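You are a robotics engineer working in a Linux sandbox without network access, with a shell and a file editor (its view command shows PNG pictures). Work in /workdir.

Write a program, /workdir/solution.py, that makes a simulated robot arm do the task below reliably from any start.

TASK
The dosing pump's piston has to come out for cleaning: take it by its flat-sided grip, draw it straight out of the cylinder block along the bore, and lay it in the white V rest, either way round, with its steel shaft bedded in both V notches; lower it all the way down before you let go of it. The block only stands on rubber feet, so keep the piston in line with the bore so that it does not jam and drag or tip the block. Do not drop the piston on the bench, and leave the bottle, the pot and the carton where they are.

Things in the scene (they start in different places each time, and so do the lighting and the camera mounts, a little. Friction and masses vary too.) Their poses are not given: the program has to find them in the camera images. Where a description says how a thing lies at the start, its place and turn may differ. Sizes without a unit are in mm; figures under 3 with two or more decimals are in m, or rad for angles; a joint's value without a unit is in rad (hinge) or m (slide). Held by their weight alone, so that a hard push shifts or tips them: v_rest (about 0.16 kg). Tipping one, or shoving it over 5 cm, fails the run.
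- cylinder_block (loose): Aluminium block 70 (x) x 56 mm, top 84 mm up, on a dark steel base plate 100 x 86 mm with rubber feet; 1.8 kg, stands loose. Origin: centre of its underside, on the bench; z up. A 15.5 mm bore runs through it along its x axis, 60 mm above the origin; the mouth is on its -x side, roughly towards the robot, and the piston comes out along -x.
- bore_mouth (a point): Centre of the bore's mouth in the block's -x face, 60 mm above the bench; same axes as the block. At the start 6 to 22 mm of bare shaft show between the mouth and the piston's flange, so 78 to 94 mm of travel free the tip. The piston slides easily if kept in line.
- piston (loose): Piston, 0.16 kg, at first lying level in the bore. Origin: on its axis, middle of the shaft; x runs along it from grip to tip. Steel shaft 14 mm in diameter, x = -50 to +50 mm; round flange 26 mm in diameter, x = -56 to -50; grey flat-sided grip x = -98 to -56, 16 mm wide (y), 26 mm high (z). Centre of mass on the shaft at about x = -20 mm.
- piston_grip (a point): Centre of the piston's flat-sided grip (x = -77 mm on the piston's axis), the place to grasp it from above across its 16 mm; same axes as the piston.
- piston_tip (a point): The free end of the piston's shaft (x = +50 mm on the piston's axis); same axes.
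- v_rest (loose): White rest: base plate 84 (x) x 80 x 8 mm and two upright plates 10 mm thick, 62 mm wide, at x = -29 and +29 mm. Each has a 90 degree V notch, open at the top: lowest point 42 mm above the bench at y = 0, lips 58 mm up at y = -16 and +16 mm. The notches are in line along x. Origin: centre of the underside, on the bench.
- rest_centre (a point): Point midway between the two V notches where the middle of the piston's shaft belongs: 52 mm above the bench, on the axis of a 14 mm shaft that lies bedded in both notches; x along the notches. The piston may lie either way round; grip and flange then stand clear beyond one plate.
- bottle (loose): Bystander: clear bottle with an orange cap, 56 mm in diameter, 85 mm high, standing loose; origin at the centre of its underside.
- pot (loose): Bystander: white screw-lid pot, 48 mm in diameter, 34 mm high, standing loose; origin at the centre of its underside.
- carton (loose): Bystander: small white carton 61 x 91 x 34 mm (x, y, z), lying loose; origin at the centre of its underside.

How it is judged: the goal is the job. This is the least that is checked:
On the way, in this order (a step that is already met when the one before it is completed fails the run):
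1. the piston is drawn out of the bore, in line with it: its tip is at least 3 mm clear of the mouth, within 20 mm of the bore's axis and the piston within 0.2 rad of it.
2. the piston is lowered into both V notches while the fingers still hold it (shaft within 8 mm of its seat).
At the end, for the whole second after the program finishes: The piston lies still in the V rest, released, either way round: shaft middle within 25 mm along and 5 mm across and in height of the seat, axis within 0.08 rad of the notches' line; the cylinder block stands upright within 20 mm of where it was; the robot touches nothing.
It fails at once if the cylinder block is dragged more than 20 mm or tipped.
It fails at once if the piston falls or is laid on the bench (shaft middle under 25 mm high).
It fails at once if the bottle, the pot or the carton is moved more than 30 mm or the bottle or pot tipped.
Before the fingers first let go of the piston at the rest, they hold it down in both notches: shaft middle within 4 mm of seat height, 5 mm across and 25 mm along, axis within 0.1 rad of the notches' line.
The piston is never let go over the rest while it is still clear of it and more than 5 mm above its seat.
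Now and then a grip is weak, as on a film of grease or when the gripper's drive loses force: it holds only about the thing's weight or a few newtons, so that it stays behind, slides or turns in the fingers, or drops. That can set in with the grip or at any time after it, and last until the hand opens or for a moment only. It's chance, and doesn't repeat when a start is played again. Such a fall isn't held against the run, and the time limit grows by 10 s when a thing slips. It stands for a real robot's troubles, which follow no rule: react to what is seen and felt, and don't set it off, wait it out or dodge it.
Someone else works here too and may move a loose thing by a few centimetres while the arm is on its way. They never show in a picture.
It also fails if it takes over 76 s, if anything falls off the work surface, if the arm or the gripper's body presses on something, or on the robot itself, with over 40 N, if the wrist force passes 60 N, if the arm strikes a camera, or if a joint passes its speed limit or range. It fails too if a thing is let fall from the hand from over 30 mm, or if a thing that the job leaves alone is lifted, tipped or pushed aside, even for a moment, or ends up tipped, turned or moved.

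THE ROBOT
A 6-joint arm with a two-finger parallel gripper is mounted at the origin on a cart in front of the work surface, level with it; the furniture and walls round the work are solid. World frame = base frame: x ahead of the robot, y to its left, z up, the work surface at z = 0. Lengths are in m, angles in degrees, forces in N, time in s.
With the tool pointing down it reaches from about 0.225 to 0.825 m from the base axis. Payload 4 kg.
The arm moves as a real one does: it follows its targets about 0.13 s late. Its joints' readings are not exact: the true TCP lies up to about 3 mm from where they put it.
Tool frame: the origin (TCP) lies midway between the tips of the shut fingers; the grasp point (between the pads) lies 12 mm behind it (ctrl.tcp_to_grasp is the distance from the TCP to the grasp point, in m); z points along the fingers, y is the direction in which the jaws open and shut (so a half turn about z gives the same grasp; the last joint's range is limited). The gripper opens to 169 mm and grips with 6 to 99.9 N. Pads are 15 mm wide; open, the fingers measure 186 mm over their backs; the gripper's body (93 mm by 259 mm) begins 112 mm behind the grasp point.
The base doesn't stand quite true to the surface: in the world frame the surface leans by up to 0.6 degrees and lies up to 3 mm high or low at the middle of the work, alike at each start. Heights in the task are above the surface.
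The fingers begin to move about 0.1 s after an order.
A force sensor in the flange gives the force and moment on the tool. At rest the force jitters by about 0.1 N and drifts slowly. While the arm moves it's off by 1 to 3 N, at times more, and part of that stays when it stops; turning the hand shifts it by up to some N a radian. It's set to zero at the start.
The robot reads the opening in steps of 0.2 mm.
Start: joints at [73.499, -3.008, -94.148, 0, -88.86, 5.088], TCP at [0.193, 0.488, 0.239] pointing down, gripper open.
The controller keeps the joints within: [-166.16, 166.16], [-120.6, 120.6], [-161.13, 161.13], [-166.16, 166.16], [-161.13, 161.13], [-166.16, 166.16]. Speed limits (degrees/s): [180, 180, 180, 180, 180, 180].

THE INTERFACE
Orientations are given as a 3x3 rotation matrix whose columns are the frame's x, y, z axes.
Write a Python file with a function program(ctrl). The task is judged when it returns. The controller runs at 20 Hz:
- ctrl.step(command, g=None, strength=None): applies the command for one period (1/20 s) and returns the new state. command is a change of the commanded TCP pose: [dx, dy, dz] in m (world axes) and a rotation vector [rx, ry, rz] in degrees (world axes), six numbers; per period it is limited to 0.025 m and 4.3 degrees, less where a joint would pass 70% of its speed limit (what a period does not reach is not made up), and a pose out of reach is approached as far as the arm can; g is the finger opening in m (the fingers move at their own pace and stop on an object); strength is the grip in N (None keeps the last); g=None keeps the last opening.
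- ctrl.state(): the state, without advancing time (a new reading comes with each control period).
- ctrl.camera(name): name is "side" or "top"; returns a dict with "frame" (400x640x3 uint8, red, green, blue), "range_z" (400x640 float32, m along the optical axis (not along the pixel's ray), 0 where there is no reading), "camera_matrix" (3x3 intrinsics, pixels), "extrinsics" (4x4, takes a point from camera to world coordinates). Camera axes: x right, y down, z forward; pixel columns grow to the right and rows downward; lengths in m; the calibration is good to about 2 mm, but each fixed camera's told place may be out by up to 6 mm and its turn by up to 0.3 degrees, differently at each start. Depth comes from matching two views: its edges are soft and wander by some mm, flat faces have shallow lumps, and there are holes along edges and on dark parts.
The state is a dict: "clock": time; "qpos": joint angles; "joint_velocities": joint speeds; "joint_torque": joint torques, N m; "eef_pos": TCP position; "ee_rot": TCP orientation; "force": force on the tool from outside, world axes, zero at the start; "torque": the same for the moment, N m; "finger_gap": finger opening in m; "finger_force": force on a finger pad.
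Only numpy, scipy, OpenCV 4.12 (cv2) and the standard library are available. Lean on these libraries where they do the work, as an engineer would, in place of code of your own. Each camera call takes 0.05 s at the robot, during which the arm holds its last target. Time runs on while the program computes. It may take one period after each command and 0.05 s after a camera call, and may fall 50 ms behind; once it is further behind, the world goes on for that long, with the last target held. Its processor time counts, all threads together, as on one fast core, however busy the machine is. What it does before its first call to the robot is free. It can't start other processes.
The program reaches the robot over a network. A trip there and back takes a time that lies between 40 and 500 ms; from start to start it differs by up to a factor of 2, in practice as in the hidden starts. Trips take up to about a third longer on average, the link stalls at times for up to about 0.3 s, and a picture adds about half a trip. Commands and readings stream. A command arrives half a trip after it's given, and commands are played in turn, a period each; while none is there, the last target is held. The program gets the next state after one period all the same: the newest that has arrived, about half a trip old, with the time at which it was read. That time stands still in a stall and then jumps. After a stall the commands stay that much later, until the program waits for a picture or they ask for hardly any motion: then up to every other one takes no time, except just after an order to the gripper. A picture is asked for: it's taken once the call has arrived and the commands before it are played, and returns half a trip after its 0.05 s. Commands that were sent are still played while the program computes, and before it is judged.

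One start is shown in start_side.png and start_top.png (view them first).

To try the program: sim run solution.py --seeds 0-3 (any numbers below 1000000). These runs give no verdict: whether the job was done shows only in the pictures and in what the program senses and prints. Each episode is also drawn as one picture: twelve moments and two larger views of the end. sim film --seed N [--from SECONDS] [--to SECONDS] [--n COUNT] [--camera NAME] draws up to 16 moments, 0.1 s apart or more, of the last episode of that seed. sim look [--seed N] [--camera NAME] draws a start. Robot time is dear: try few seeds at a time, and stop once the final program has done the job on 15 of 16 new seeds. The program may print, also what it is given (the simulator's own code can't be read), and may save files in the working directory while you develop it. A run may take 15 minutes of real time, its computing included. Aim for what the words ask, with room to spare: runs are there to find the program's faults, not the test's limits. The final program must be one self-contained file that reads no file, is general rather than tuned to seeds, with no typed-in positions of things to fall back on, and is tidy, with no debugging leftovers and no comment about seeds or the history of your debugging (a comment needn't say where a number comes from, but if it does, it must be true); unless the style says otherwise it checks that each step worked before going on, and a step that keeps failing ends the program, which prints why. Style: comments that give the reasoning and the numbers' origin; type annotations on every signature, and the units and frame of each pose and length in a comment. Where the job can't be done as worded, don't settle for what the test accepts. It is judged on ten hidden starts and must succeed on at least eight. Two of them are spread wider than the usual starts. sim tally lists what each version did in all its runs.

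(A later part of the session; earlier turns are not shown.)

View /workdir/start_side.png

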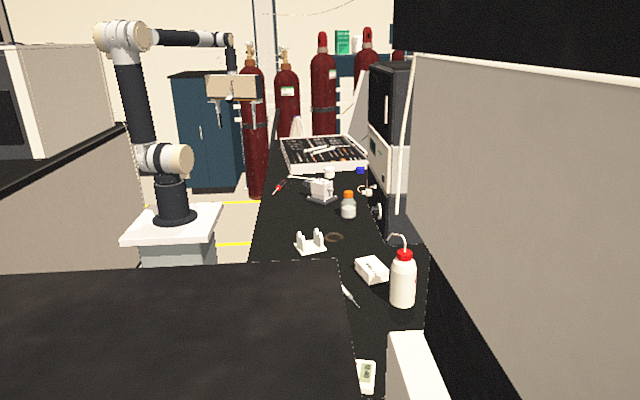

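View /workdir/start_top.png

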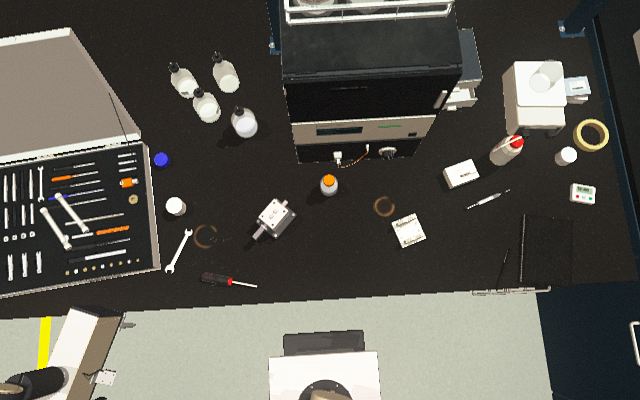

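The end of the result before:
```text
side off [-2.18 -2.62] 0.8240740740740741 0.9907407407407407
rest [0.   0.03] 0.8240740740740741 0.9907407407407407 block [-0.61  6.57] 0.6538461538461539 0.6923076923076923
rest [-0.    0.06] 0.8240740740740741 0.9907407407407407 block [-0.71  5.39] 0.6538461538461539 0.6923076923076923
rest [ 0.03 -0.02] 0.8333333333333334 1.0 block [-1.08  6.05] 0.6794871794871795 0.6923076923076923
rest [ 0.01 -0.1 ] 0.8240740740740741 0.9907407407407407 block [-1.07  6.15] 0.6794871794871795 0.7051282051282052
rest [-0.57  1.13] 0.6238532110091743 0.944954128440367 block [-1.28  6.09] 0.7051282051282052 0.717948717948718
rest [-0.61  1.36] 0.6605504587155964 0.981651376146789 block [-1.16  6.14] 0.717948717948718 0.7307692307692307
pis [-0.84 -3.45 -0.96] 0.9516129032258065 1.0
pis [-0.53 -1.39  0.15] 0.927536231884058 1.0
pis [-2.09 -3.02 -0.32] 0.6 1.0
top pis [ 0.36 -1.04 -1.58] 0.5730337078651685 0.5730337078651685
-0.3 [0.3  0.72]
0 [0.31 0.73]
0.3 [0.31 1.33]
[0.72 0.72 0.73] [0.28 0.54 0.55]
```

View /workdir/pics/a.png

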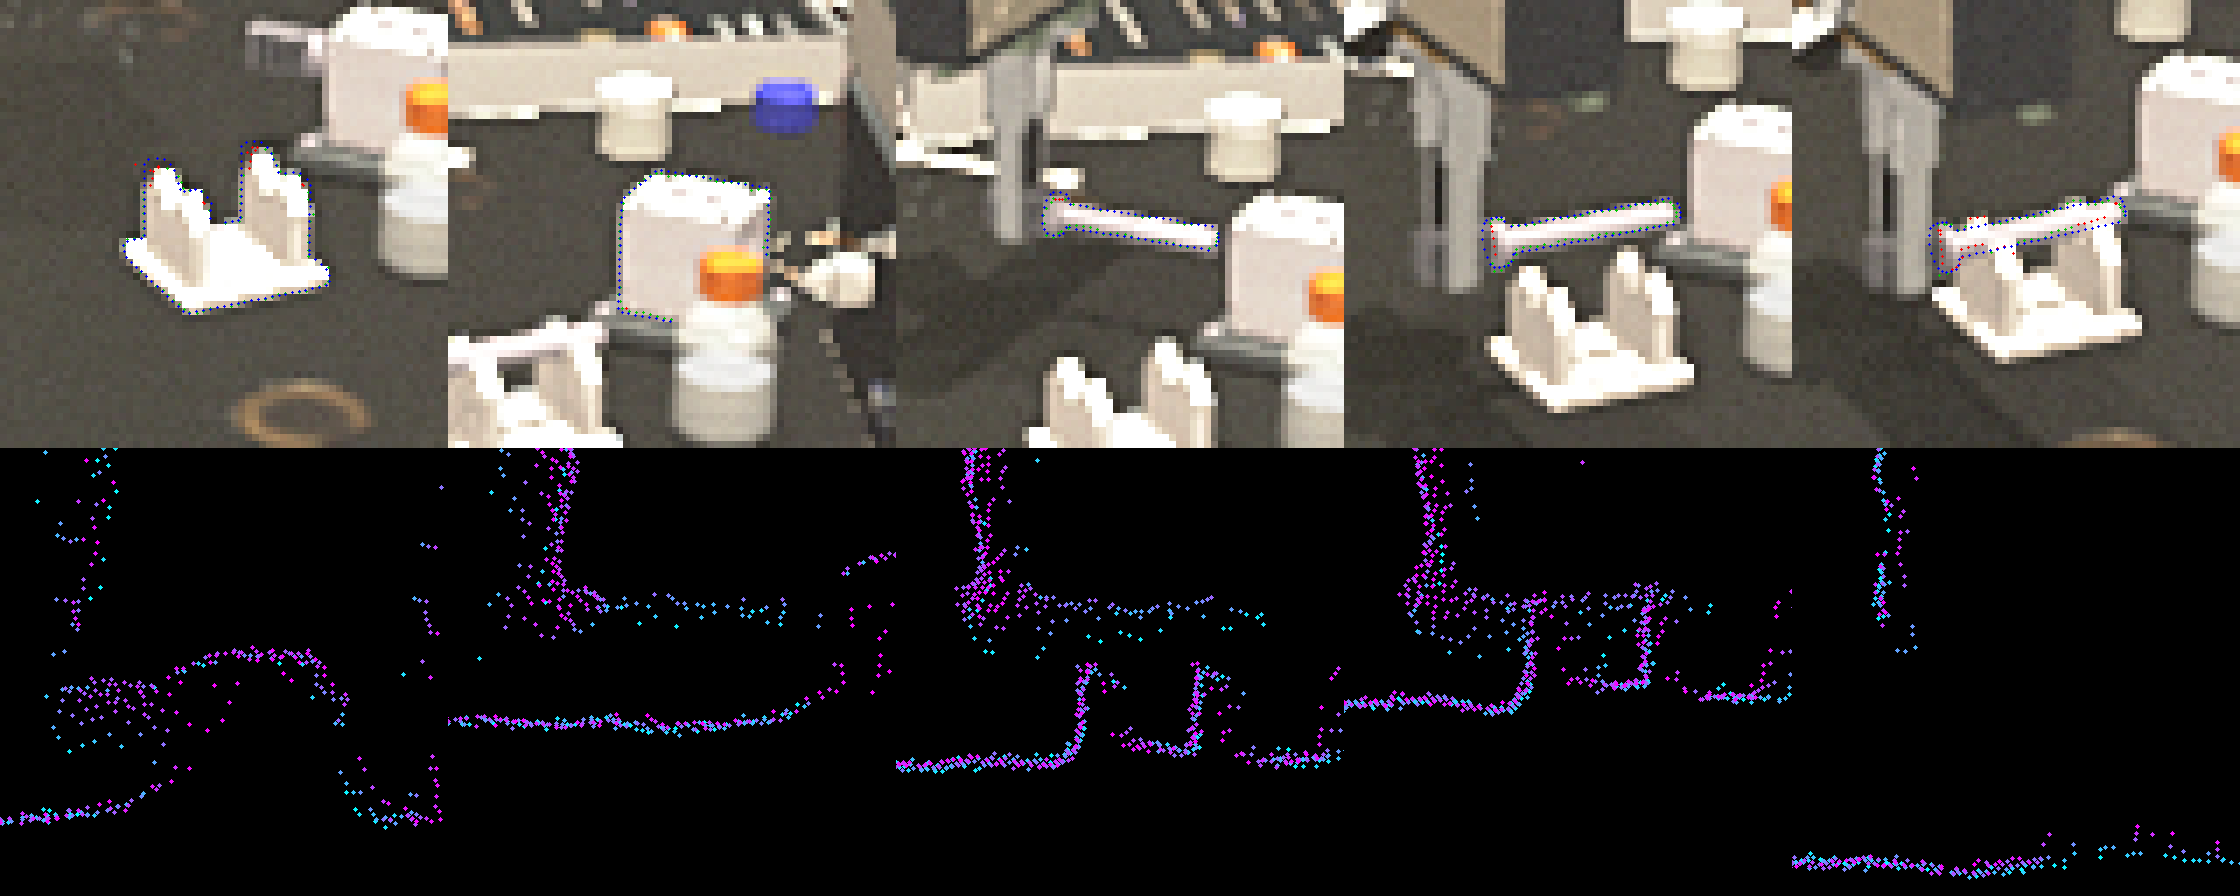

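```bash
cd /workdir; cat > solution.py <<'E'
"""Draw the dosing pump's piston out of its block and lay it in the V rest.

The top camera is calibrated against the hand, then finds block and rest: roughly from
depth, finely from their outlines. The side camera sees under the hand, so it checks that
nothing has been moved and how the piston sits in the fingers. Whenever the piston touches
something, the hand gives way to the force it feels.

Conventions: lengths in m, angles in rad, forces in N, unless a comment says otherwise.
A pose is a 4x4 matrix from a thing's own frame to the world (= base) frame. The hand's
frame has its origin at the grasp point, z up the fingers and y across the jaws, so that
it is parallel to the frame of a piston held from above.
"""
from __future__ import annotations

from typing import Any, Callable, Optional, Sequence

import cv2
import numpy as np
from scipy.ndimage import convolve1d, map_coordinates
from scipy.optimize import least_squares
from scipy.spatial.transform import Rotation

Array = np.ndarray
Solids = list[Array]  # convex bodies, each given by its corners (n x 3, m)

PERIOD = 0.05  # s, the controller's

# From the task's description (m).
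BORE_HEIGHT = 0.060  # above the bench
BORE_PLAY = 0.0015  # 15.5 mm bore less 14 mm shaft
BLOCK_LENGTH = 0.070
SHAFT_LENGTH = 0.100
GRIP_X = -0.077  # centre of the grip, piston frame
GRIP_TO_TIP = 0.127
NOTCH = (0.034, 0.042)  # (x, z) of the far notch's lowest point at its outer face, rest frame
SHAFT_RADIUS = 0.007

# Measured on this robot (m): the hand's white top face, in top pictures at nine poses, and
# the force sensor, from moment over force with a side load on the fingers. Both are
# heights above the grasp point.
HAND_TOP = 0.2305
SENSOR_HEIGHT = 0.24

OPENING = 0.042  # m; 13 mm to spare either side of the grip, yet slim beside bystanders
FIRM = 60.0  # N; the piston's weight twists the pads with 0.09 N m, and 50 N held 0.3 N m
EASED = 12.0  # N; carries the piston, but lets a light push turn it between the pads
CARRY_HEIGHT = 0.085  # m, axis above bench: the 26 mm flange clears the rest's lips by 14 mm


class Setback(Exception):
    """A step did not work; the job goes on from a fresh look at the bench."""


class GiveUp(Exception):
    """Going on is pointless or unsafe."""


# ---------------------------------------------------------------------------- geometry

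def pose(x: float = 0, y: float = 0, z: float = 0, yaw: float = 0, pitch: float = 0,
         roll: float = 0) -> Array:
    """Pose from a shift (m) and turns (rad); positive pitch lowers the x axis."""
    matrix = np.eye(4)
    matrix[:3, :3] = Rotation.from_euler("ZYX", [yaw, pitch, roll]).as_matrix()
    matrix[:3, 3] = x, y, z
    return matrix


def numbers(frame: Array) -> Array:
    """The six arguments of pose() that give this pose."""
    return np.r_[frame[:3, 3], Rotation.from_matrix(frame[:3, :3]).as_euler("ZYX")]


def apply(frame: Array, points: Any) -> Array:
    """Points (m) given in a frame, in that frame's parent."""
    return np.asarray(points) @ frame[:3, :3].T + frame[:3, 3]


def placed(frame: Array, solids: Solids) -> Solids:
    """Solids given in a frame, in that frame's parent."""
    return [apply(frame, solid) for solid in solids]


def box(xs: Sequence[float], ys: Sequence[float], zs: Sequence[float]) -> Array:
    """Corners (m) of a box, or of a flat face, from its limits in mm."""
    return np.array([[x, y, z] for x in xs for y in ys for z in zs]) / 1000


def rod(xs: Sequence[float], radius: float) -> Array:
    """Corners (m) of a 16-sided cylinder along x, from its ends and radius in mm."""
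    turns = np.linspace(0, 2 * np.pi, 16, endpoint=False)
    return np.array([[x, radius * np.cos(t), radius * np.sin(t)]
                     for x in xs for t in turns]) / 1000


# The things in their own frames, after the description; the base plate's thickness and
# the bevels on the rest's plates are judged from the pictures.
BLOCK = [box((-35, 35), (-28, 28), (14, 84))]
BLOCK_TOP = [box((-35, 35), (-28, 28), (84,))]
BLOCK_BASE = [box((-50, 50), (-43, 43), (0, 14))]
SHAFT = [rod((-50, 50), 7), rod((-56, -50), 13)]
GRIP = [box((-98, -56), (-8, 8), (-13, 13))]
GRIP_TOP = [box((-98, -56), (-8, 8), (13,))]
REST = [box((-42, 42), (-40, 40), (0, 8))] + [
    np.array([[x + face, side * y, z] for face in (-5, 5)
              for y, z in ((0, 8), (0, 42), (16, 58), (23, 58), (31, 48), (31, 8))]) / 1000
    for x in (-29, 29) for side in (-1, 1)]
HAND_FACE = [box((-30.5, 30.5), (-124.5, 124.5), (1000 * HAND_TOP,))]  # hand frame


def piston_in_bore(bare: float) -> Array:
    """Piston's pose in the block's frame with this length (m) of shaft showing.

    It lies on the floor of the bore; once its centre of mass is outside (30 mm showing)
    it tips about the mouth as far as the play allows.
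    """
    sag = BORE_PLAY / max(SHAFT_LENGTH - bare, 0.015) if bare > 0.03 else 0.0
    mouth = pose(x=-BLOCK_LENGTH / 2, z=BORE_HEIGHT - BORE_PLAY / 2, pitch=-sag)
    return mouth @ pose(x=SHAFT_LENGTH / 2 - bare)


# ---------------------------------------------------------------------------- vision

def sample(image: Array, pixels: Array, order: int = 1) -> Array:
    """Image values at (column, row) positions."""
    return map_coordinates(image, [pixels[..., 1], pixels[..., 0]], order=order, mode="nearest")


class View:
    """One picture. `shift` (m, world) corrects the camera's told place."""

    def __init__(self, shot: dict[str, Array], shift: Array) -> None:
        self.grey = shot["frame"].astype(np.float32).mean(axis=2)
        self.range = shot["range_z"]
        self.lens = shot["camera_matrix"]
        self.axes = shot["extrinsics"][:3, :3]
        self.place = shot["extrinsics"][:3, 3] + shift
        # Depth edges wander, so a pixel counts as covered by anything within two pixels.
        self.nearest = cv2.erode(np.where(self.range > 0, self.range, np.float32(9)),
                                 np.ones((5, 5), np.uint8))

    def project(self, points: Array) -> Array:
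        """Pixels (column, row) of world points (m)."""
        local = (points - self.place) @ self.axes
        return (local @ self.lens.T)[..., :2] / local[..., 2:]

    def depth(self, points: Array) -> Array:
        """Distance (m) of world points along the optical axis."""
        return (points - self.place) @ self.axes[:, 2]

    def hidden(self, points: Array, by: float = 0.07) -> Array:
        """Which world points have something more than `by` (m) in front of them."""
        return sample(self.nearest, self.project(points), 0) < self.depth(points) - by

    def cloud(self) -> Array:
        """All depth readings as world points (m)."""
        rows, columns = np.nonzero(self.range > 0)
        rays = np.c_[columns, rows, np.ones(len(rows))] @ np.linalg.inv(self.lens).T
        return (rays * self.range[rows, columns, None]) @ self.axes.T + self.place

    def outline(self, solids: Solids) -> tuple[Array, Array]:
        """Points a pixel apart on the silhouette of solids (world), and outward normals.

        Each point is a row of weights on the solids' corners, so it follows the solids.
        """
        corners = [self.project(solid).astype(np.float32) for solid in solids]
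        hulls = [cv2.convexHull(pixels, returnPoints=False)[:, 0] for pixels in corners]
        first = np.cumsum([0] + [len(solid) for solid in solids])
        weights, normals = [], []
        for k, (pixels, hull) in enumerate(zip(corners, hulls)):
            others = [corners[j][hulls[j]] for j in range(len(solids)) if j != k]
            for a, b in zip(hull, np.roll(hull, -1)):
                side = pixels[b] - pixels[a]
                count = round(float(np.linalg.norm(side)))
                for n in range(count):
                    share = (n + 0.5) / count
                    normal = np.array([side[1], -side[0]]) / np.linalg.norm(side)
                    outside = (pixels[a] + share * side + 0.3 * normal).tolist()
                    if all(cv2.pointPolygonTest(o, outside, False) < 0 for o in others):
                        row = np.zeros(first[-1])
                        row[first[k] + a], row[first[k] + b] = 1 - share, share
                        weights.append(row)
                        normals.append(normal)
        return np.array(weights), np.array(normals)

    def fit(self, model: Callable[[Array], Solids], guess: Sequence[float],
            reach: float = 4.0) -> tuple[Array, float]:
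        """Fit a bright model's outline to the picture, from up to `reach` pixels away.

        `model` turns parameters (m or rad) into solids (world). Returns the parameters and
        the share of the whole outline that lies on an edge in the picture.
        """
        values = np.array(guess, float)
        for span in (reach, 2.0, 1.5):
            weights, normals = self.outline(model(values))
            points = weights @ np.vstack(model(values))
            start = self.project(points)
            # Along each normal, the edge is the centre of the steepest fall in brightness
            # over 1.5 pixels; 25 grey levels are about ten times the picture's noise.
            steps = np.arange(-span - 0.75, span + 0.76, 0.25)
            profile = sample(self.grey, start[:, None] + steps[:, None] * normals[:, None])
            fall, at = profile[:, :-6] - profile[:, 6:], steps[3:-3]
            peak = np.clip(fall - 0.6 * fall.max(axis=1, keepdims=True), 0, None)
            peak = peak * (np.abs(at - at[fall.argmax(axis=1), None]) <= 1) + 1e-9
            edge = peak @ at / peak.sum(axis=1)
            usable = (fall.max(axis=1) > 25) & ~self.hidden(points)
            slope = np.transpose([
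                np.sum((self.project(weights @ np.vstack(model(values + nudge))) - start)
                       * normals, axis=1) / 1e-4 for nudge in 1e-4 * np.eye(len(values))])
            # Reweighted least squares with a shrinking outlier scale (pixels); the slight
            # damping holds a parameter still if the picture says nothing about it.
            change = np.zeros(len(values))
            for scale in np.geomspace(span, 0.3, 10):
                trust = usable / (1 + ((slope @ change - edge) / scale) ** 2)
                change = np.linalg.solve(slope.T * trust @ slope + 10 * np.eye(len(values)),
                                         slope.T * trust @ edge)
            values = values + change
        return values, float(np.mean(usable & (np.abs(slope @ change - edge) < 0.8)))


class Bench:
    """The work surface: its plane and a map of how high things stand on it."""

    CELL = 0.004  # m, a little more than a pixel of the top camera
    CORNER = np.array([0.2, -0.55])  # m, world; the map spans the arm's reach ahead of it
    SHAPE = (156, 276)

    def __init__(self, view: View) -> None:
        cloud = view.cloud()
        radius = np.hypot(cloud[:, 0], cloud[:, 1])
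        low = cloud[(cloud[:, 0] > 0.25) & (radius < 0.75) & (np.abs(cloud[:, 2]) < 0.025)][::5]
        if len(low) < 500:
            raise GiveUp("the top camera does not show the bench")
        terms = np.c_[low[:, :2], np.ones(len(low))]
        # z = plane . (x, y, 1), world; the depth noise is about 4 mm.
        self.plane = least_squares(lambda c: terms @ c - low[:, 2], np.zeros(3),
                                   jac=lambda c: terms, loss="cauchy", f_scale=0.004).x
        cells = np.stack(np.indices(self.SHAPE), axis=-1) * self.CELL + self.CORNER
        self.ground = np.dstack([cells, cells @ self.plane[:2] + self.plane[2]])  # world
        self.heights = np.zeros(self.SHAPE, np.float32)
        self.update(view)

    def height(self, points: Array) -> Array:
        """Height (m) of world points above the surface."""
        return points[..., 2] - points[..., :2] @ self.plane[:2] - self.plane[2]

    def frame(self, x: float, y: float, yaw: float) -> Array:
        """Pose of a thing standing on the surface at world x, y (m)."""
        return pose(x, y, self.plane @ [x, y, 1], 0, -self.plane[0], self.plane[1]) @ pose(yaw=yaw)

    def update(self, view: View) -> None:
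        """Renew the map wherever the arm or tall furniture does not cover the bench."""
        cloud = view.cloud()
        height = self.height(cloud).astype(np.float32)
        cells = np.round((cloud[:, :2] - self.CORNER) / self.CELL).astype(int)
        keep = np.all((cells >= 0) & (cells < self.SHAPE), axis=1) & (height < 0.12)
        keep[keep] = ~view.hidden(cloud[keep], 0.11)  # blurred edges of tall things
        fresh = np.zeros(self.SHAPE, np.float32)
        np.maximum.at(fresh, tuple(cells[keep].T), height[keep])
        self.heights = np.where(view.hidden(self.ground, 0.12),
                                np.maximum(self.heights, fresh), fresh)

    def lookup(self, grid: Array, points: Array) -> Array:
        """A map's values under world points (m)."""
        return sample(grid, ((points[..., :2] - self.CORNER) / self.CELL)[..., ::-1])

    def search(self, grid: Array, solids: Solids, yaws: Array) -> tuple[Array, float]:
        """World (x, y, yaw) at which a height map is most like the solids (own frame).

        Also returns the misfit: 0 for a perfect match, 1 for bare bench.
        """
        half = int(max(np.hypot(s[:, 0], s[:, 1]).max() for s in solids) / self.CELL) + 3
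        found = []
        for yaw in yaws:
            shape = np.zeros((2 * half + 1, 2 * half + 1), np.float32)
            for solid in sorted(placed(pose(yaw=yaw), solids), key=lambda s: s[:, 2].max()):
                corners = np.round(16 * (solid[:, 1::-1] / self.CELL + half)).astype(np.int32)
                cv2.fillConvexPoly(shape, cv2.convexHull(corners), solid[:, 2].max(), shift=4)
            mask = cv2.dilate(np.sign(shape), np.ones((3, 3), np.uint8))
            shape = cv2.GaussianBlur(shape, (0, 0), 1.2)  # as soft as the camera's depth
            misfit = cv2.matchTemplate(grid, shape, cv2.TM_SQDIFF, mask=mask)
            least, _, (column, row), _ = cv2.minMaxLoc(misfit)
            found.append((least / np.sum(mask * shape ** 2),
                          *self.ground[row + half, column + half, :2], yaw))
        best = min(found)
        return np.array(best[1:]), float(best[0])


# ---------------------------------------------------------------------------- the arm

class Arm:
    """Moves the hand's frame and reads what it feels."""

    def __init__(self, ctrl: Any) -> None:
        self.ctrl = ctrl
        self.tool = pose(z=-ctrl.tcp_to_grasp, roll=np.pi)  # TCP in the hand's frame
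        self.state = ctrl.state()
        self.goal = self.hand()  # commanded pose of the hand
        self.zero = np.zeros(6)  # force and moment (world) that count as no load
        self.delays: list[float] = []  # s, how long each picture took
        self.holding = False

    def hand(self) -> Array:
        """The hand's pose as last read."""
        tcp = np.eye(4)
        tcp[:3, :3], tcp[:3, 3] = self.state["ee_rot"], self.state["eef_pos"]
        return tcp @ np.linalg.inv(self.tool)

    def lag(self) -> float:
        """Time (s) from a command to the reading that shows it.

        A picture takes 1.5 trips; the arm and the period add about 0.2 s to one trip.
        """
        return float(np.median(self.delays)) / 1.5 + 0.2

    def picture(self, camera: str) -> dict[str, Array]:
        """Take a picture, timing the network by it."""
        before = self.ctrl.state()["clock"]
        shot = self.ctrl.camera(camera)
        self.state = self.ctrl.state()
        self.delays.append(self.state["clock"] - before)
        return shot

    def step(self, goal: Array, opening: Optional[float] = None,
             strength: Optional[float] = None) -> None:
        """Command a hand pose, and perhaps the fingers (m, N), for one period."""
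        old, new = self.goal @ self.tool, goal @ self.tool
        turn = Rotation.from_matrix(new[:3, :3] @ old[:3, :3].T).as_rotvec(degrees=True)
        self.state = self.ctrl.step(np.r_[new[:3, 3] - old[:3, 3], turn], opening, strength)
        self.goal = goal
        if self.holding and self.state["finger_gap"] < 0.011:  # thinner than any part of it
            self.holding = False
            raise Setback("the piston has slipped out of the fingers")

    def wait(self, seconds: float) -> None:
        """Hold still."""
        for _ in range(round(seconds / PERIOD)):
            self.step(self.goal)

    def settle(self) -> None:
        """Hold still until the readings have caught up with the commands."""
        for _ in range(round((self.lag() + 0.6) / PERIOD)):
            self.step(self.goal)
            if np.linalg.norm(self.hand()[:3, 3] - self.goal[:3, 3]) < 0.0004:
                return

    def route(self, stops: Sequence[Array], speed: float) -> list[Array]:
        """Hand poses a period apart through the stops, at up to `speed` (m/s)."""
        knots = np.array([numbers(stop) for stop in (self.goal, *stops)])
        legs = np.diff(knots, axis=0)
        # Turning is paced so that a point 0.2 m out keeps to the same speed.
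        lengths = np.maximum(np.linalg.norm(legs[:, :3], axis=1),
                             0.2 * np.linalg.norm(legs[:, 3:], axis=1))
        times = np.r_[0, np.cumsum(lengths)] / speed
        window = np.hanning(15)  # spreads starts, corners and stops over 0.7 s
        ticks = np.arange(-6 * PERIOD, times[-1] + 7 * PERIOD, PERIOD)
        path = np.transpose([np.interp(ticks, times, column) for column in knots.T])
        return [pose(*p) for p in convolve1d(path, window / window.sum(), axis=0, mode="nearest")]

    def move(self, stops: Sequence[Array], speed: float) -> None:
        """Move through free space."""
        for goal in self.route(stops, speed):
            self.step(goal)

    def tare(self) -> None:
        """Take the present load as zero: the sensor's offset changes with every move."""
        self.settle()
        readings = []
        for _ in range(6):
            self.step(self.goal)
            readings.append(np.r_[self.state["force"], self.state["torque"]])
        self.zero = np.mean(readings, axis=0)

    def load(self) -> Array:
        """Force (N, hand axes) on fingers and piston since the last tare.

        The sideways part comes from the moment, which is several times quieter.
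        """
        axes = self.goal[:3, :3]
        force = (self.state["force"] - self.zero[:3]) @ axes
        moment = (self.state["torque"] - self.zero[3:]) @ axes
        return np.array([force[0], moment[0] / SENSOR_HEIGHT, force[2]])

    def give(self, force: float, low: float = -0.4, high: float = 0.4) -> float:
        """How far (m) to give way this period to a force (N) outside the band low..high.

        The arm yields about 1 mm to 5 N; moving that much per lag keeps the loop stable.
        """
        excess = np.clip(force - np.clip(force, low, high), -6, 6)
        return float(excess * 0.0002 * PERIOD / self.lag())


# ---------------------------------------------------------------------------- the job

class Job:
    """The steps of the job, and what has been learnt about the scene."""

    def __init__(self, ctrl: Any) -> None:
        self.arm = Arm(ctrl)
        self.shifts = {"top": np.zeros(3), "side": np.zeros(3)}  # m, world
        self.first_shot = self.arm.picture("top")  # the arm covers nothing yet
        self.bench = Bench(View(self.first_shot, self.shifts["top"]))
        self.block = np.zeros(3)  # world x, y (m) and yaw
        self.rest = np.zeros(3)  # likewise; its x axis points away from the robot
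        self.bare = 0.0  # m of shaft showing between mouth and flange
        self.held = pose(x=-GRIP_X)  # piston in the hand's frame
        self.drawn = False

    def say(self, text: str) -> None:
        """Report progress."""
        print(f"{self.arm.state['clock']:5.1f} s  {text}")

    # ------------------------------------------------------------------ seeing

    def look(self, camera: str) -> View:
        """A picture with the arm at rest; the top camera's also renews the map."""
        self.arm.wait(0.3)
        view = View(self.arm.picture(camera), self.shifts[camera])
        if camera == "top":
            self.bench.update(view)
        return view

    def calibrate_top(self) -> View:
        """Show the hand to the top camera, which then measures in the arm's own terms."""
        self.block = self.search_block()
        # Near the block, where it matters most, but 0.2 m short of it so as not to hide it.
        x, y = max(self.block[0] - 0.2, 0.33), np.clip(self.block[1], 0.15, 0.3)
        self.arm.step(self.arm.goal, OPENING, EASED)
        self.arm.move([pose(x, y, 0.15)], 0.25)
        for _ in range(3):
            self.arm.wait(self.arm.lag() + 0.3)
            shot = self.arm.picture("top")
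            # The controller's own start target differs from the first reading by some mm.
            hand = self.arm.goal = self.arm.hand()
            view = View(shot, np.zeros(3))
            local = apply(np.linalg.inv(hand), view.cloud()) - [0, -0.085, HAND_TOP]
            patch = local[np.all(np.abs(local) < [0.02, 0.025, 0.025], axis=1)]
            rise = float(np.median(patch[:, 2])) if len(patch) > 50 else 0.0
            slide, match = view.fit(lambda p: placed(pose(*p, rise) @ hand, HAND_FACE), [0, 0], 7)
            # The wrist covers half of the face. The told pose can put it 13 mm out.
            if match > 0.3 and np.linalg.norm(slide) < 0.018:
                self.shifts["top"] = -np.r_[slide, rise]
                self.bench = Bench(View(self.first_shot, self.shifts["top"]))
                view = View(shot, self.shifts["top"])
                self.bench.update(view)
                self.say(f"top camera corrected by {np.round(1000 * self.shifts['top'], 1)} mm"
                         f" (match {match:.2f})")
                return view
            self.arm.move([hand @ pose(0.015, -0.04)], 0.2)  # other light, other background
        raise GiveUp("the top camera does not show the hand where it should be")

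    def calibrate_side(self, view: View) -> None:
        """Correct the side camera's place so that it agrees with the top one on the rest."""
        solids = placed(self.bench.frame(*self.rest), REST)
        across = view.axes[:, :2]
        slide, match = view.fit(lambda p: placed(pose(*(across @ p)), solids), [0, 0], 5)
        if match < 0.4:
            raise Setback("the side camera does not show the rest where the top one does")
        self.shifts["side"] = self.shifts["side"] - across @ slide
        view.place = view.place - across @ slide
        self.say(f"side camera corrected by {np.round(1000 * self.shifts['side'], 1)} mm"
                 f" (match {match:.2f})")

    def search_block(self) -> Array:
        """The block's rough world (x, y, yaw); the piston shows which end has the mouth."""
        solids = BLOCK + BLOCK_BASE + placed(piston_in_bore(0.014), SHAFT + GRIP)
        spot, misfit = self.bench.search(self.bench.heights, solids, np.radians(range(-84, 85, 12)))
        if misfit > 0.45:
            raise GiveUp("cannot find the cylinder block")
        return spot

    def find_block(self, view: View) -> Array:
        """Measure the block in a top view; returns the pose of the piston in it."""
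        def model(p: Array) -> Solids:
            return placed(self.bench.frame(*p[:3]),
                          BLOCK_TOP + placed(piston_in_bore(p[3]), GRIP_TOP))

        spot = self.search_block()
        # Follow the piston's ridge in the map out from the mouth to the end of the grip,
        # which is 48 mm behind the flange's face.
        spot, _ = view.fit(lambda p: placed(self.bench.frame(*p), BLOCK_TOP), spot)
        out = np.arange(0.03, 0.16, 0.002)
        line = apply(self.bench.frame(*spot), np.outer(out + BLOCK_LENGTH / 2, [-1, 0, 0]))
        end = out[np.argmax(self.bench.lookup(self.bench.heights, line) < 0.035)]
        values, match = view.fit(model, [*spot, end - 0.05], 3)
        if match < 0.6 or not -0.002 < values[3] < 0.09:
            raise Setback(f"no clear view of the piston in the block (match {match:.2f})")
        self.block, self.bare = values[:3], float(values[3])
        self.say(f"block at {np.round(1000 * values[:2])} mm, {np.degrees(values[2]):.1f} deg,"
                 f" {1000 * self.bare:.0f} mm of shaft showing (match {match:.2f})")
        return self.bench.frame(*self.block) @ piston_in_bore(self.bare)

    def find_rest(self, view: View) -> None:
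        """Measure the rest in a top view, searching anew unless it is where it was."""
        def model(p: Array) -> Solids:
            return placed(self.bench.frame(*p), REST)

        values, match = view.fit(model, self.rest) if self.rest.any() else (self.rest, 0.0)
        if match < 0.7:
            spot, _ = self.bench.search(self.bench.heights, REST, np.radians(range(-84, 90, 12)))
            values, match = max((values, match), view.fit(model, spot), key=lambda fit: fit[1])
        if match < 0.5:
            raise Setback(f"no clear view of the V rest (match {match:.2f})")
        self.rest = values
        self.say(f"rest at {np.round(1000 * values[:2])} mm, {np.degrees(values[2]):.1f} deg"
                 f" (match {match:.2f})")

    def has_moved(self, before: View, after: View, spot: Array, solids: Solids) -> bool:
        """Whether the thing standing at world (x, y, yaw) moved between two side views."""
        def model(p: Array) -> Solids:
            return placed(self.bench.frame(*p, spot[2]), solids)

        was, match_was = before.fit(model, spot[:2], 3)
        now, match_now = after.fit(model, was, 3)
        self.say(f"moved? {np.round(1000 * (now - was), 1)} {match_was:.2f} {match_now:.2f}")
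        # Seen at a slant, 6 mm along the line of sight are only half a pixel.
        return bool(np.linalg.norm(now - was) > 0.006 or match_now < 0.55 * match_was)

    def find_held(self, view: View) -> float:
        """Measure how the piston sits in the fingers; returns its droop (rad).

        The jaws leave it free only to turn about their axis and to slide in their plane.
        """
        hand = self.arm.hand()

        def in_hand(p: Array) -> Array:
            return pose(pitch=p[0]) @ pose(x=p[1] - GRIP_X, z=p[2])

        # The shaft is a bright line with darker ground 13 mm to either side of its axis,
        # and it is nearer than that ground. Try it at every droop.
        droops = np.radians(np.arange(-12, 101, 2))
        probes = np.array([[[x, 0, z] for x in np.linspace(-0.03, 0.045, 20)]
                           for z in (0, -0.013, 0.013)])
        last = numbers(self.held)[4]
        points = np.array([apply(hand @ pose(pitch=d - last) @ self.held, probes) for d in droops])
        grey = sample(view.grey, view.project(points))
        ridge = np.clip(grey[:, 0] - grey[:, 1:].max(axis=1), 0, 40) / 40
        near = np.abs(sample(view.nearest, view.project(points[:, 0]), 0)
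                      - view.depth(points[:, 0])) < 0.04
        score = np.mean(near * (0.3 + ridge) * (grey[:, 0] > 110), axis=1)
        score[np.abs(droops - last) < np.radians(3)] *= 1.5  # as a rule nothing has changed
        droop = droops[np.argmax(score)]
        start = pose(pitch=-last) @ self.held
        values, match = view.fit(lambda p: placed(hand @ in_hand(p), SHAFT),
                                 [droop, start[0, 3] + GRIP_X, start[2, 3]], 4)
        self.say(f"held: coarse {np.degrees(droop):.0f} {score.max():.2f} fine {np.degrees(values[0]):.1f} {np.round(values[1:]*1000,1)} {match:.2f}")
        if match > 0.6:
            self.held = in_hand(values)
        elif abs(droop - last) > np.radians(5):
            self.held = pose(pitch=droop) @ start
        return float(numbers(hand @ self.held)[4])

    def find_in_rest(self, view: View) -> Optional[Array]:
        """The piston's pose if a top view shows it lying in the rest."""
        seat = self.seat()
        span = apply(seat, np.outer(np.linspace(-0.016, 0.016, 9), [1, 0, 0]))
        # Between the plates the map shows the shaft, or else the 8 mm base plate.
        if np.min(self.bench.lookup(self.bench.heights, span)) < 0.03:
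            return None
        values, match = view.fit(
            lambda p: placed(seat @ pose(p[0], p[1]), GRIP_TOP), [0, 0], 6)
        self.say(f"in rest {np.round(values*1000,1)} {match:.2f}")
        return seat @ pose(x=values[0]) if match > 0.4 else seat

    def find_fallen(self, view: View) -> Array:
        """The pose of the piston on the bench, from a top view."""
        # Tools lie about that are as long and as low, but they were there from the start.
        pixels = view.project(self.bench.ground + [0, 0, 0.012])
        was = View(self.first_shot, self.shifts["top"])
        new = (sample(view.grey, pixels) - sample(was.grey, pixels) > 30)
        new &= ~view.hidden(self.bench.ground)
        grid = (new * np.clip(self.bench.heights + 0.004, 0.012, 0.028)).astype(np.float32)
        # It rests on flange and tip, whose radii differ by 6 mm over 103 mm.
        lying = pose(z=0.010, pitch=0.058)
        spot, misfit = self.bench.search(grid, placed(lying, SHAFT + GRIP),
                                         np.radians(range(-180, 180, 10)))
        values, match = view.fit(
            lambda p: placed(self.bench.frame(*p) @ lying, SHAFT + [rod((-98, -56), 10)]), spot)
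        self.say(f"fallen {np.round(values*[1000,1000,57.3],1)} {misfit:.2f} {match:.2f}")
        if misfit > 0.7 or match < 0.4:
            raise Setback("cannot find the piston on the bench")
        return self.bench.frame(*values) @ lying

    def seat(self) -> Array:
        """Pose of the piston bedded in the rest with its grip towards the robot."""
        return self.bench.frame(*self.rest) @ pose(z=NOTCH[1] + SHAFT_RADIUS * np.sqrt(2))

    # ------------------------------------------------------------------ taking hold

    def stand_back(self) -> None:
        """Take the empty hand up and out of the top camera's way."""
        arm = self.arm
        arm.step(arm.goal, OPENING, EASED)
        x, y, z, yaw = numbers(arm.goal)[:4]
        arm.move([pose(x, y, max(z, 0.15), yaw)], 0.2)
        # A wrist 0.28 m ahead hides only what is short of the bench or at its very edge.
        arm.move([pose(0.28, y + np.copysign(0.1, y), 0.15)], 0.3)

    def grasp(self, piston: Array, unmoved: Callable[[], bool]) -> None:
        """Close the fingers on the grip of a piston at this pose, without shoving it."""
        arm = self.arm
        grip = piston @ pose(x=GRIP_X)
        # The fingertips reach 12 mm below the grasp point; keep them 5 mm off the bench.
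        hand = grip @ pose(z=max(0.0, 0.017 - float(self.bench.height(grip[:3, 3]))))
        above = pose(z=0.112 - float(self.bench.height(hand[:3, 3]))) @ hand
        arm.move([above], 0.2)  # fingertips 15 mm above block and bottle
        if not unmoved():
            raise Setback("the block has been moved")
        arm.tare()
        for goal in arm.route([pose(z=0.02) @ hand], 0.1) + [None]:
            if goal is not None:
                arm.step(goal)
        for goal in arm.route([hand], 0.025):
            arm.step(goal)
            if arm.load()[2] > 5:
                raise Setback("the fingers met something on the way down")
        arm.step(arm.goal, 0.03)
        arm.tare()

        # Close at 5 mm/s a side, pausing while one finger pushes, until both bear.
        opening, calm = 0.03, 0.0
        for _ in range(round(7 / PERIOD)):
            side = arm.load()[1]
            if abs(side) < 2:
                opening = max(opening - 0.01 * PERIOD, 0.0)
            arm.step(arm.goal @ pose(y=2 * arm.give(side)), opening)
            calm = calm + PERIOD if arm.state["finger_force"] > EASED / 2 else 0.0
            if calm > 0.15 or arm.state["finger_gap"] < 0.011:
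                break
        arm.step(arm.goal, 0.0, FIRM)
        for _ in range(round((arm.lag() + 0.3) / PERIOD)):
            arm.step(arm.goal @ pose(y=arm.give(arm.load()[1])))
        gap, squeeze = arm.state["finger_gap"], arm.state["finger_force"]
        self.say(f"gripped: gap {1000 * gap:.1f} mm, {squeeze:.0f} N,"
                 f" {1000 * apply(np.linalg.inv(hand), arm.hand()[:3, 3])[1]:+.1f} mm aside")
        # A fallen piston may have rolled, and is then taken across its 26 mm.
        if not 0.014 < gap < (0.032 if self.drawn else 0.018) or squeeze < FIRM / 2:
            raise Setback("the fingers have no proper hold of the grip")
        self.held = np.linalg.inv(hand) @ piston
        arm.holding = True

    def let_go(self) -> None:
        """Open the fingers and see that they have."""
        arm = self.arm
        arm.holding = False
        arm.step(arm.goal, OPENING)
        for _ in range(round(3 / PERIOD)):
            arm.step(arm.goal)
            if arm.state["finger_gap"] > OPENING - 0.004:
                return
        raise GiveUp("the fingers do not open")

    # ------------------------------------------------------------------ drawing out

    def slide(self, length: float) -> None:
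        """Move the piston along the bore (m; out is negative), keeping it in line by feel."""
        arm = self.arm
        left, speed = abs(length), 0.0
        for _ in range(round((left / 0.03 + 6) / PERIOD)):
            force = arm.load()
            # The block slides at some 10 N. Slow down from 3 N of drag or side load, and
            # ease back beyond 6 N, while the hand goes on giving way.
            strain = max(-np.sign(length) * force[0], abs(force[1]), abs(force[2] + 0.8))
            limit = min(0.03 * np.clip((6 - strain) / 3, -0.1, 1), np.sqrt(0.15 * left))
            speed = min(speed + 0.1 * PERIOD, limit)
            advance = min(speed * PERIOD, left)
            left -= advance
            # The hand may carry any share of the piston's 1.6 N, give or take 1 N of error.
            arm.step(arm.goal @ pose(np.sign(length) * advance, arm.give(force[1]),
                                     arm.give(force[2], -2.6, 0.8)))
            if left <= 0:
                return
        raise Setback("the piston jams in the bore")

    def grip_bears(self) -> bool:
        """Whether the grip will carry the piston, tried while the bore still backs it up.

        Raised a little, a firmly held shaft meets the roof of the bore; in a weak grip it
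        only turns between the pads, its tip stays down and the hand feels about 1 N.
        """
        arm = self.arm
        arm.settle()
        start, base = arm.goal, arm.hand()[2, 3]
        recent, rise, bears = [arm.load()[2]] * 3, 0.0, False
        while not bears and rise < 0.009 and arm.hand()[2, 3] - base < 0.004:
            rise += 0.0015 * PERIOD / arm.lag()
            arm.step(start @ pose(z=rise))
            recent = recent[1:] + [arm.load()[2]]
            bears = np.mean(recent) < -3.2
        self.say(f"tug {bears} {rise*1000:.1f} {(arm.hand()[2, 3] - base)*1000:.1f} {np.mean(recent):.1f}")
        arm.move([start], 0.03)
        return bool(bears)

    def draw(self) -> None:
        """Draw the held piston out along the bore."""
        arm = self.arm
        # Level it, should it sag, and lift it to the middle of the bore's play.
        block = self.bench.frame(*self.block)
        in_line = block @ pose(x=(SHAFT_LENGTH - BLOCK_LENGTH) / 2 - self.bare, z=BORE_HEIGHT)
        arm.move([arm.goal @ self.held @ np.linalg.inv(block @ piston_in_bore(self.bare))
                  @ in_line @ np.linalg.inv(self.held)], 0.01)
        inside = 0.022  # m of shaft left in the bore for the trial of the grip
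        first = max(SHAFT_LENGTH - self.bare - inside, 0.0)
        self.slide(-first)
        if not self.grip_bears():
            # Back in far enough to lie safely. It can have stayed behind by 28 mm at most
            # (half the grip and half a pad), so the flange does not reach the block.
            self.slide(max(SHAFT_LENGTH - inside - 0.035, 0.0))
            arm.settle()
            raise Setback("the grip is too weak to carry the piston")
        # For the same reason go 30 mm past the mouth, if the bench is clear that far.
        behind = arm.goal @ pose(x=-inside - 0.03)
        free = self.tallest([behind], -0.021, 0.0) < 0.035
        self.slide(-inside - (0.03 if free else 0.012))
        self.drawn = True

    # ------------------------------------------------------------------ carrying

    def tallest(self, hands: Sequence[Array], back: float, ahead: float) -> float:
        """Height (m) of the tallest thing within 20 mm of a stretch of the hand's x axis."""
        grown = cv2.dilate(self.bench.heights, cv2.getStructuringElement(cv2.MORPH_ELLIPSE, (11, 11)))
        line = np.outer(np.linspace(back, ahead, 16), [1, 0, 0])
        return float(self.bench.lookup(grown, np.array([apply(h, line) for h in hands])).max())

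    def forget_piston(self, piston: Array) -> None:
        """Wipe the piston at this pose off the map, so that it is no obstacle to itself."""
        local = apply(np.linalg.inv(piston), self.bench.ground)
        own = (np.abs(local[..., 1]) < 0.022) & (local[..., 0] > -0.11) & (local[..., 0] < 0.06)
        if not self.drawn:
            own &= local[..., 0] < self.bare - SHAFT_LENGTH / 2
        self.bench.heights[own] = 0

    def hang(self) -> float:
        """How far (m) the piston's tip hangs below the grasp point."""
        return max(0.0, -float(apply(self.held, [SHAFT_LENGTH / 2, 0, 0])[2]))

    def carry(self) -> None:
        """Bring the piston in line with the rest, its tip 20 mm short of the base plate.

        The way leads low and on the robot's side of everything, so that a piston that
        droops or falls meets only bare bench, and the rest stays in view at the end.
        """
        arm, bench = self.arm, self.bench
        here = numbers(arm.goal)
        there = numbers(bench.frame(*self.rest) @ pose(x=-0.062 - GRIP_TO_TIP))
        low, high = sorted([here[1], there[1]])
        ys = bench.ground[..., 1]
        in_way = (bench.heights > 0.03) & (ys > low - 0.03) & (ys < high + 0.03)
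        front = bench.ground[..., 0][in_way].min(initial=1.0)
        lane = max(front - GRIP_TO_TIP - 0.03, 0.29)  # world x of the hand; reach ends at 0.225
        spots = [here[[0, 1, 3]], (min(here[0], lane), here[1], here[3]),
                 (min(there[0], lane), there[1], there[3]), there[[0, 1, 3]]]
        flat = [bench.frame(*spot) for spot in spots]
        # Should something stand in that way after all, go over it.
        tallest = self.tallest(arm.route(flat, 0.3) + [self.seat() @ pose(x=GRIP_X - 0.06)],
                               -0.021, GRIP_TO_TIP - 0.015)
        height = max(CARRY_HEIGHT, tallest + 0.027 + self.hang())
        self.say(f"carry lane {lane:.3f} tallest {tallest:.3f} height {height:.3f}")
        stops = [frame @ pose(z=height) for frame in flat]
        arm.move(stops[:1], 0.1)
        arm.move(stops[1:], 0.16)

    # ------------------------------------------------------------------ laying down

    def on_arc(self, droop: float) -> Array:
        """Hand pose at which a piston drooping this far (rad) lies in the far notch.

        At no droop it is bedded in both. Coming down along this arc is all but vertical
        for a level piston, and lets the notch turn a drooping one level again.
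        """
        # The shaft's axis clears the notch's lowest point by r * sqrt(2) when it is level
        # and by r when it hangs straight down.
        clear = SHAFT_RADIUS * np.sqrt(1 + np.cos(droop) ** 2)
        piston = (self.bench.frame(*self.rest) @ pose(NOTCH[0], 0, NOTCH[1], pitch=droop)
                  @ pose(x=-NOTCH[0], z=clear))
        grasp_point = np.linalg.inv(self.held)[:3, 3]
        # A droop of a few degrees is made up for by tilting the hand instead.
        tilt = numbers(self.held)[4]
        hand = self.bench.frame(*self.rest) @ pose(pitch=-tilt if abs(tilt) < 0.1 else 0.0)
        hand[:3, 3] = apply(piston, grasp_point)
        return hand

    def line_up(self) -> float:
        """Bring the piston over the rest; returns the droop at which the arc is joined."""
        arm = self.arm
        for _ in range(4):
            self.carry()
            self.find_rest(self.look("top"))
            self.forget_piston(arm.hand() @ self.held)
            before = self.look("side")
            droop = self.find_held(before)
            if droop > 0.1:
                droop = self.lift_drooping(droop)
            start = min(droop + 0.2, 1.62) if droop > 0.1 else 0.3
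            over = self.on_arc(start)
            level = max(arm.goal[2, 3], over[2, 3],
                        self.seat()[2, 3] + 0.03 + self.hang())
            arm.move([pose(z=level - stop[2, 3]) @ stop for stop in (arm.goal, over)], 0.12)
            after = self.look("side")
            if self.has_moved(before, after, self.rest, REST):
                self.say("the rest has been moved")
            elif self.find_held(after) > droop + 0.1:
                self.say("the piston has turned in the fingers")
                arm.move([pose(z=0.04) @ arm.goal], 0.08)
            else:
                arm.move([self.on_arc(start)], 0.08)
                return start
        raise GiveUp("cannot line the piston up with the rest")

    def lift_drooping(self, droop: float) -> float:
        """Raise a piston that has turned in the fingers until its tip clears the rest."""
        arm = self.arm
        self.say(f"the piston droops by {np.degrees(droop):.0f} deg")
        arm.step(arm.goal, None, EASED)  # so that the light rest can turn it back
        for _ in range(4):
            wanted = self.seat()[2, 3] + 0.03 + self.hang()
            if arm.goal[2, 3] > wanted - 0.008:
                break
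            arm.move([pose(z=wanted - arm.goal[2, 3]) @ arm.goal], 0.08)
            droop = self.find_held(self.look("side"))
        return droop

    def lower(self, droop: float) -> None:
        """Come down the arc from this droop (rad) and press the shaft into both notches."""
        arm = self.arm
        arm.tare()
        radius = NOTCH[0] - GRIP_X  # m, from the far notch to the grasp point
        seat = self.on_arc(0.0)
        aside, calm, eased = 0.0, 0.0, False
        recent = [0.0] * 3
        for _ in range(round(14 / PERIOD)):
            force = arm.load()
            recent = recent[1:] + [force[2]]
            press = float(np.mean(recent))
            above = float(arm.hand()[2, 3] - seat[2, 3])
            # Once the notch bears more than the piston's weight, ease the grip: the piston
            # can then turn until it lies in the other notch too, which takes about 3 N.
            strength = EASED if press > 2.2 and not eased else None
            eased = eased or press > 2.2
            wanted = 3.5 if above < 0.0025 else 7.0
            # Slow to 1 mm a lag for the last 3 mm, so that the force overshoots by 5 N at most.
            speed = np.clip(2.0 * (droop * radius - 0.003), 0.001 / arm.lag(), 0.04)
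            speed *= np.clip((wanted + 1 - press) / 2, -1, 1)
            # A weak grip cannot press: it would lever the tip out of the far notch instead.
            bottom = above < -0.003 or droop * radius < -0.006
            if not bottom:
                droop -= speed * PERIOD / radius
            aside += arm.give(force[1])
            arm.step(self.on_arc(droop) @ pose(y=aside), None, strength)
            bedded = (press > wanted - 0.7 or bottom) and abs(force[1]) < 1.5
            calm = calm + PERIOD if bedded else 0.0
            if calm > arm.lag():
                break
        self.say(f"lowered: {press:.1f} N, {1000 * above:+.1f} mm from the expected height,"
                 f" {1000 * aside:+.1f} mm aside")
        # On the lips it would stop 13 mm high; and the rest must bear most of its weight.
        self.bedded = calm > arm.lag() and above < 0.004 and press > 0.8

    def lay(self) -> None:
        """Bed the held piston in the rest and release it."""
        for _ in range(3):
            self.lower(self.line_up())
            if self.bedded:
                self.let_go()
                return
            self.arm.step(self.arm.goal, None, FIRM)
            self.arm.move([pose(z=0.04) @ self.arm.goal], 0.06)
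            self.find_held(self.look("side"))
        raise GiveUp("the piston does not bed in the notches")

    # ------------------------------------------------------------------ the whole

    def attempt(self, top: View) -> None:
        """Do the job from wherever a top view shows the piston to be."""
        self.find_rest(top)
        if self.drawn:
            piston = self.find_in_rest(top)
            piston = self.find_fallen(top) if piston is None else piston
            self.forget_piston(piston)
            self.grasp(piston, lambda: True)
        else:
            piston = self.find_block(top)
            self.forget_piston(piston)
            before = self.look("side")
            self.calibrate_side(before)
            self.grasp(piston, lambda: not self.has_moved(before, self.look("side"),
                                                          self.block, BLOCK))
            self.draw()
            self.find_held(self.look("side"))
            self.say("the piston is out")
        self.lay()
        self.stand_back()
        top = self.look("top")
        self.find_rest(top)
        if self.find_in_rest(top) is None:
            raise Setback("the piston did not stay in the rest")

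    def run(self) -> None:
        """Try until the job is done, or has gone wrong too often."""
        top = self.calibrate_top()
        for _ in range(5):
            try:
                self.attempt(top)
                self.say("done: the piston lies in the rest")
                return
            except Setback as trouble:
                self.say(str(trouble))
                if self.arm.holding and self.drawn:
                    raise GiveUp(f"{trouble}; keeping hold of the piston") from trouble
                self.let_go()
                self.stand_back()
                top = self.look("top")
        raise GiveUp("five attempts have failed")


def program(ctrl: Any) -> None:
    """Entry point."""
    try:
        Job(ctrl).run()
    except GiveUp as reason:
        print(f"stopped: {reason}")
E
cat > mkdev.py <<'E'
"""Builds dev.py = solution.py + recorder (+ optional emulated fault)."""
import sys
fault=sys.argv[1] if len(sys.argv)>1 else ''
open('dev.py','w').write(open('solution.py').read()+'''
import pickle,sys,traceback
_program=program
class Rec:
    def __init__(s,c): s.c=c;s.log=[];s.pics=[];s.tcp_to_grasp=c.tcp_to_grasp;s.n={}
    def state(s): return s.c.state()
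    def camera(s,n):
        r=s.c.camera(n);s.pics.append(dict(r,name=n,state=s.c.state()));return r
    def step(s,d,g=None,f=None):
        fr=sys._getframe(1);arm=fr.f_locals['self'];tags=[]
        while fr: tags.append(fr.f_code.co_name);fr=fr.f_back
        tags=[t for t in tags if t in vars(Job)];tag=tags[0];n=s.n[tag]=s.n.get(tag,0)+1
        %s
        st=s.c.step(d,g,f);s.log.append((tag,arm.goal.copy(),arm.zero.copy(),g,f,st));return st
def program(ctrl):
    r=Rec(ctrl)
    try: _program(r)
    except Exception: print(traceback.format_exc())
    name='/workdir/data/run_%%d_%%d.pkl'%%(abs(r.pics[0]['extrinsics'][0,3])*1e6,ctrl.state()['clock']*100)
    pickle.dump((r.log,r.pics),open(name,'wb'));print(name)
'''%(fault or 'pass'))
E
cat > lg.py <<'E'
import pickle,sys,numpy as np
from solution import *
np.set_printoptions(precision=1,suppress=True,linewidth=200)
log,pics=pickle.load(open(sys.argv[1],'rb'));t0,t1=float(sys.argv[2]),float(sys.argv[3]);k=int(sys.argv[4]) if len(sys.argv)>4 else 4
ref=None
for i,(tag,goal,zero,g,f,s) in enumerate(log):
    if t0<=s['clock']<=t1 and i%k==0:
        if ref is None: ref=np.linalg.inv(goal)
        R=goal[:3,:3];h=s['eef_pos']-s['ee_rot'][:,2]*.0115
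        print(tag,'%.2f'%s['clock'],apply(ref,goal[:3,3])*1e3,apply(ref,h)*1e3,(s['force']-zero[:3])@R,(s['torque']-zero[3:])@R*100,'%.1f %.1f'%(s['finger_gap']*1e3,s['finger_force']))
E
python3 mkdev.py; sim run dev.py --seeds 5-6
```

```text
seed 5: ran (41.83 s, 1.31 s of it while the program computed)
  peaks (forces smoothed over 0.04 s; joint_speed as a share of its limit): {'wrist_N': 3.77, 'joint_speed': 0.19}
  printed:
      4.0 s  top camera corrected by [-0.6 -0.6  2.6] mm (match 0.59)
      4.0 s  rest at [ 586. -261.] mm, 17.3 deg (match 0.98)
      4.0 s  block at [591. 283.] mm, -12.8 deg, 10 mm of shaft showing (match 0.93)
      5.3 s  side camera corrected by [ 1.2 -2.  -5. ] mm (match 0.93)
      7.6 s  moved? [ 7.6 -3.2] 0.50 0.43
      7.6 s  the block has been moved
     11.0 s  rest at [ 586. -261.] mm, 17.3 deg (match 0.98)
     11.0 s  block at [591. 283.] mm, -12.8 deg, 10 mm of shaft showing (match 0.93)
     12.0 s  side camera corrected by [ 1.2 -2.1 -5.1] mm (match 0.90)
     14.9 s  moved? [ 7.2 -2.7] 0.49 0.43
     14.9 s  the block has been moved
     18.4 s  rest at [ 586. -261.] mm, 17.3 deg (match 0.98)
     18.4 s  block at [591. 283.] mm, -12.8 deg, 10 mm of shaft showing (match 0.93)
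     19.4 s  side camera corrected by [ 1.3 -2.1 -5.1] mm (match 0.90)
     22.2 s  moved? [ 7.  -2.1] 0.49 0.41
     22.2 s  the block has been moved
     25.6 s  rest at [ 586. -261.] mm, 17.2 deg (match 0.98)
     25.6 s  block at [591. 283.] mm, -12.8 deg, 10 mm of shaft showing (match 0.93)
     26.7 s  side camera corrected by [ 1.3 -2.1 -5.1] mm (match 0.90)
     29.5 s  moved? [ 7.1 -2.3] 0.47 0.40
     29.5 s  the block has been moved
     33.0 s  rest at [ 586. -261.] mm, 17.2 deg (match 0.98)
     33.0 s  block at [591. 283.] mm, -12.8 deg, 10 mm of shaft showing (match 0.93)
     33.9 s  side camera corrected by [ 1.3 -2.1 -5.1] mm (match 0.90)
     36.9 s  moved? [ 6.8 -2.8] 0.43 0.41
     36.9 s  the block has been moved
    stopped: five attempts have failed
    /workdir/data/run_296559_4029.pkl
seed 6: ran (42.48 s, 0.86 s of it while the program computed)
  peaks (forces smoothed over 0.04 s; joint_speed as a share of its limit): {'wrist_N': 8.35, 'joint_speed': 0.39}
  printed:
      4.3 s  top camera corrected by [ 0.8  0.5 -5.1] mm (match 0.59)
      4.3 s  rest at [515. -93.] mm, -25.4 deg (match 1.00)
      4.3 s  block at [658. 153.] mm, -13.1 deg, 5 mm of shaft showing (match 0.93)
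      5.4 s  side camera corrected by [-3.7 -1.4 -4. ] mm (match 0.92)
      7.5 s  moved? [0.2 0.2] 0.55 0.57
     13.8 s  gripped: gap 15.6 mm, 60 N, +1.0 mm aside
     19.5 s  tug True 4.3 2.1 -3.3
     23.4 s  held: coarse 2 1.81 fine -0.8 [ 0.3 -1.2] 0.97
     23.4 s  the piston is out
     23.4 s  carry lane 0.395 tallest 0.055 height 0.085
     27.6 s  rest at [515. -93.] mm, -25.4 deg (match 0.99)
     28.4 s  held: coarse -2 1.95 fine -0.1 [ 0.1 -0.2] 0.94
     30.8 s  moved? [-0.1 -0.1] 0.91 0.91
     30.8 s  held: coarse -2 1.95 fine 0.0 [-0.4  0.4] 0.99
     37.2 s  lowered: 5.5 N, -1.4 mm from the expected height, -0.0 mm aside
     41.0 s  rest at [515. -93.] mm, -24.9 deg (match 0.88)
     41.0 s  in rest [ 1.9 -0.4] 0.84
     41.0 s  done: the piston lies in the rest
    /workdir/data/run_304344_4105.pkl
seed 5 drawn, picture: /workdir/pics/film_6_5.png
seed 6 drawn, picture: /workdir/pics/film_6_6.png
2 run
```

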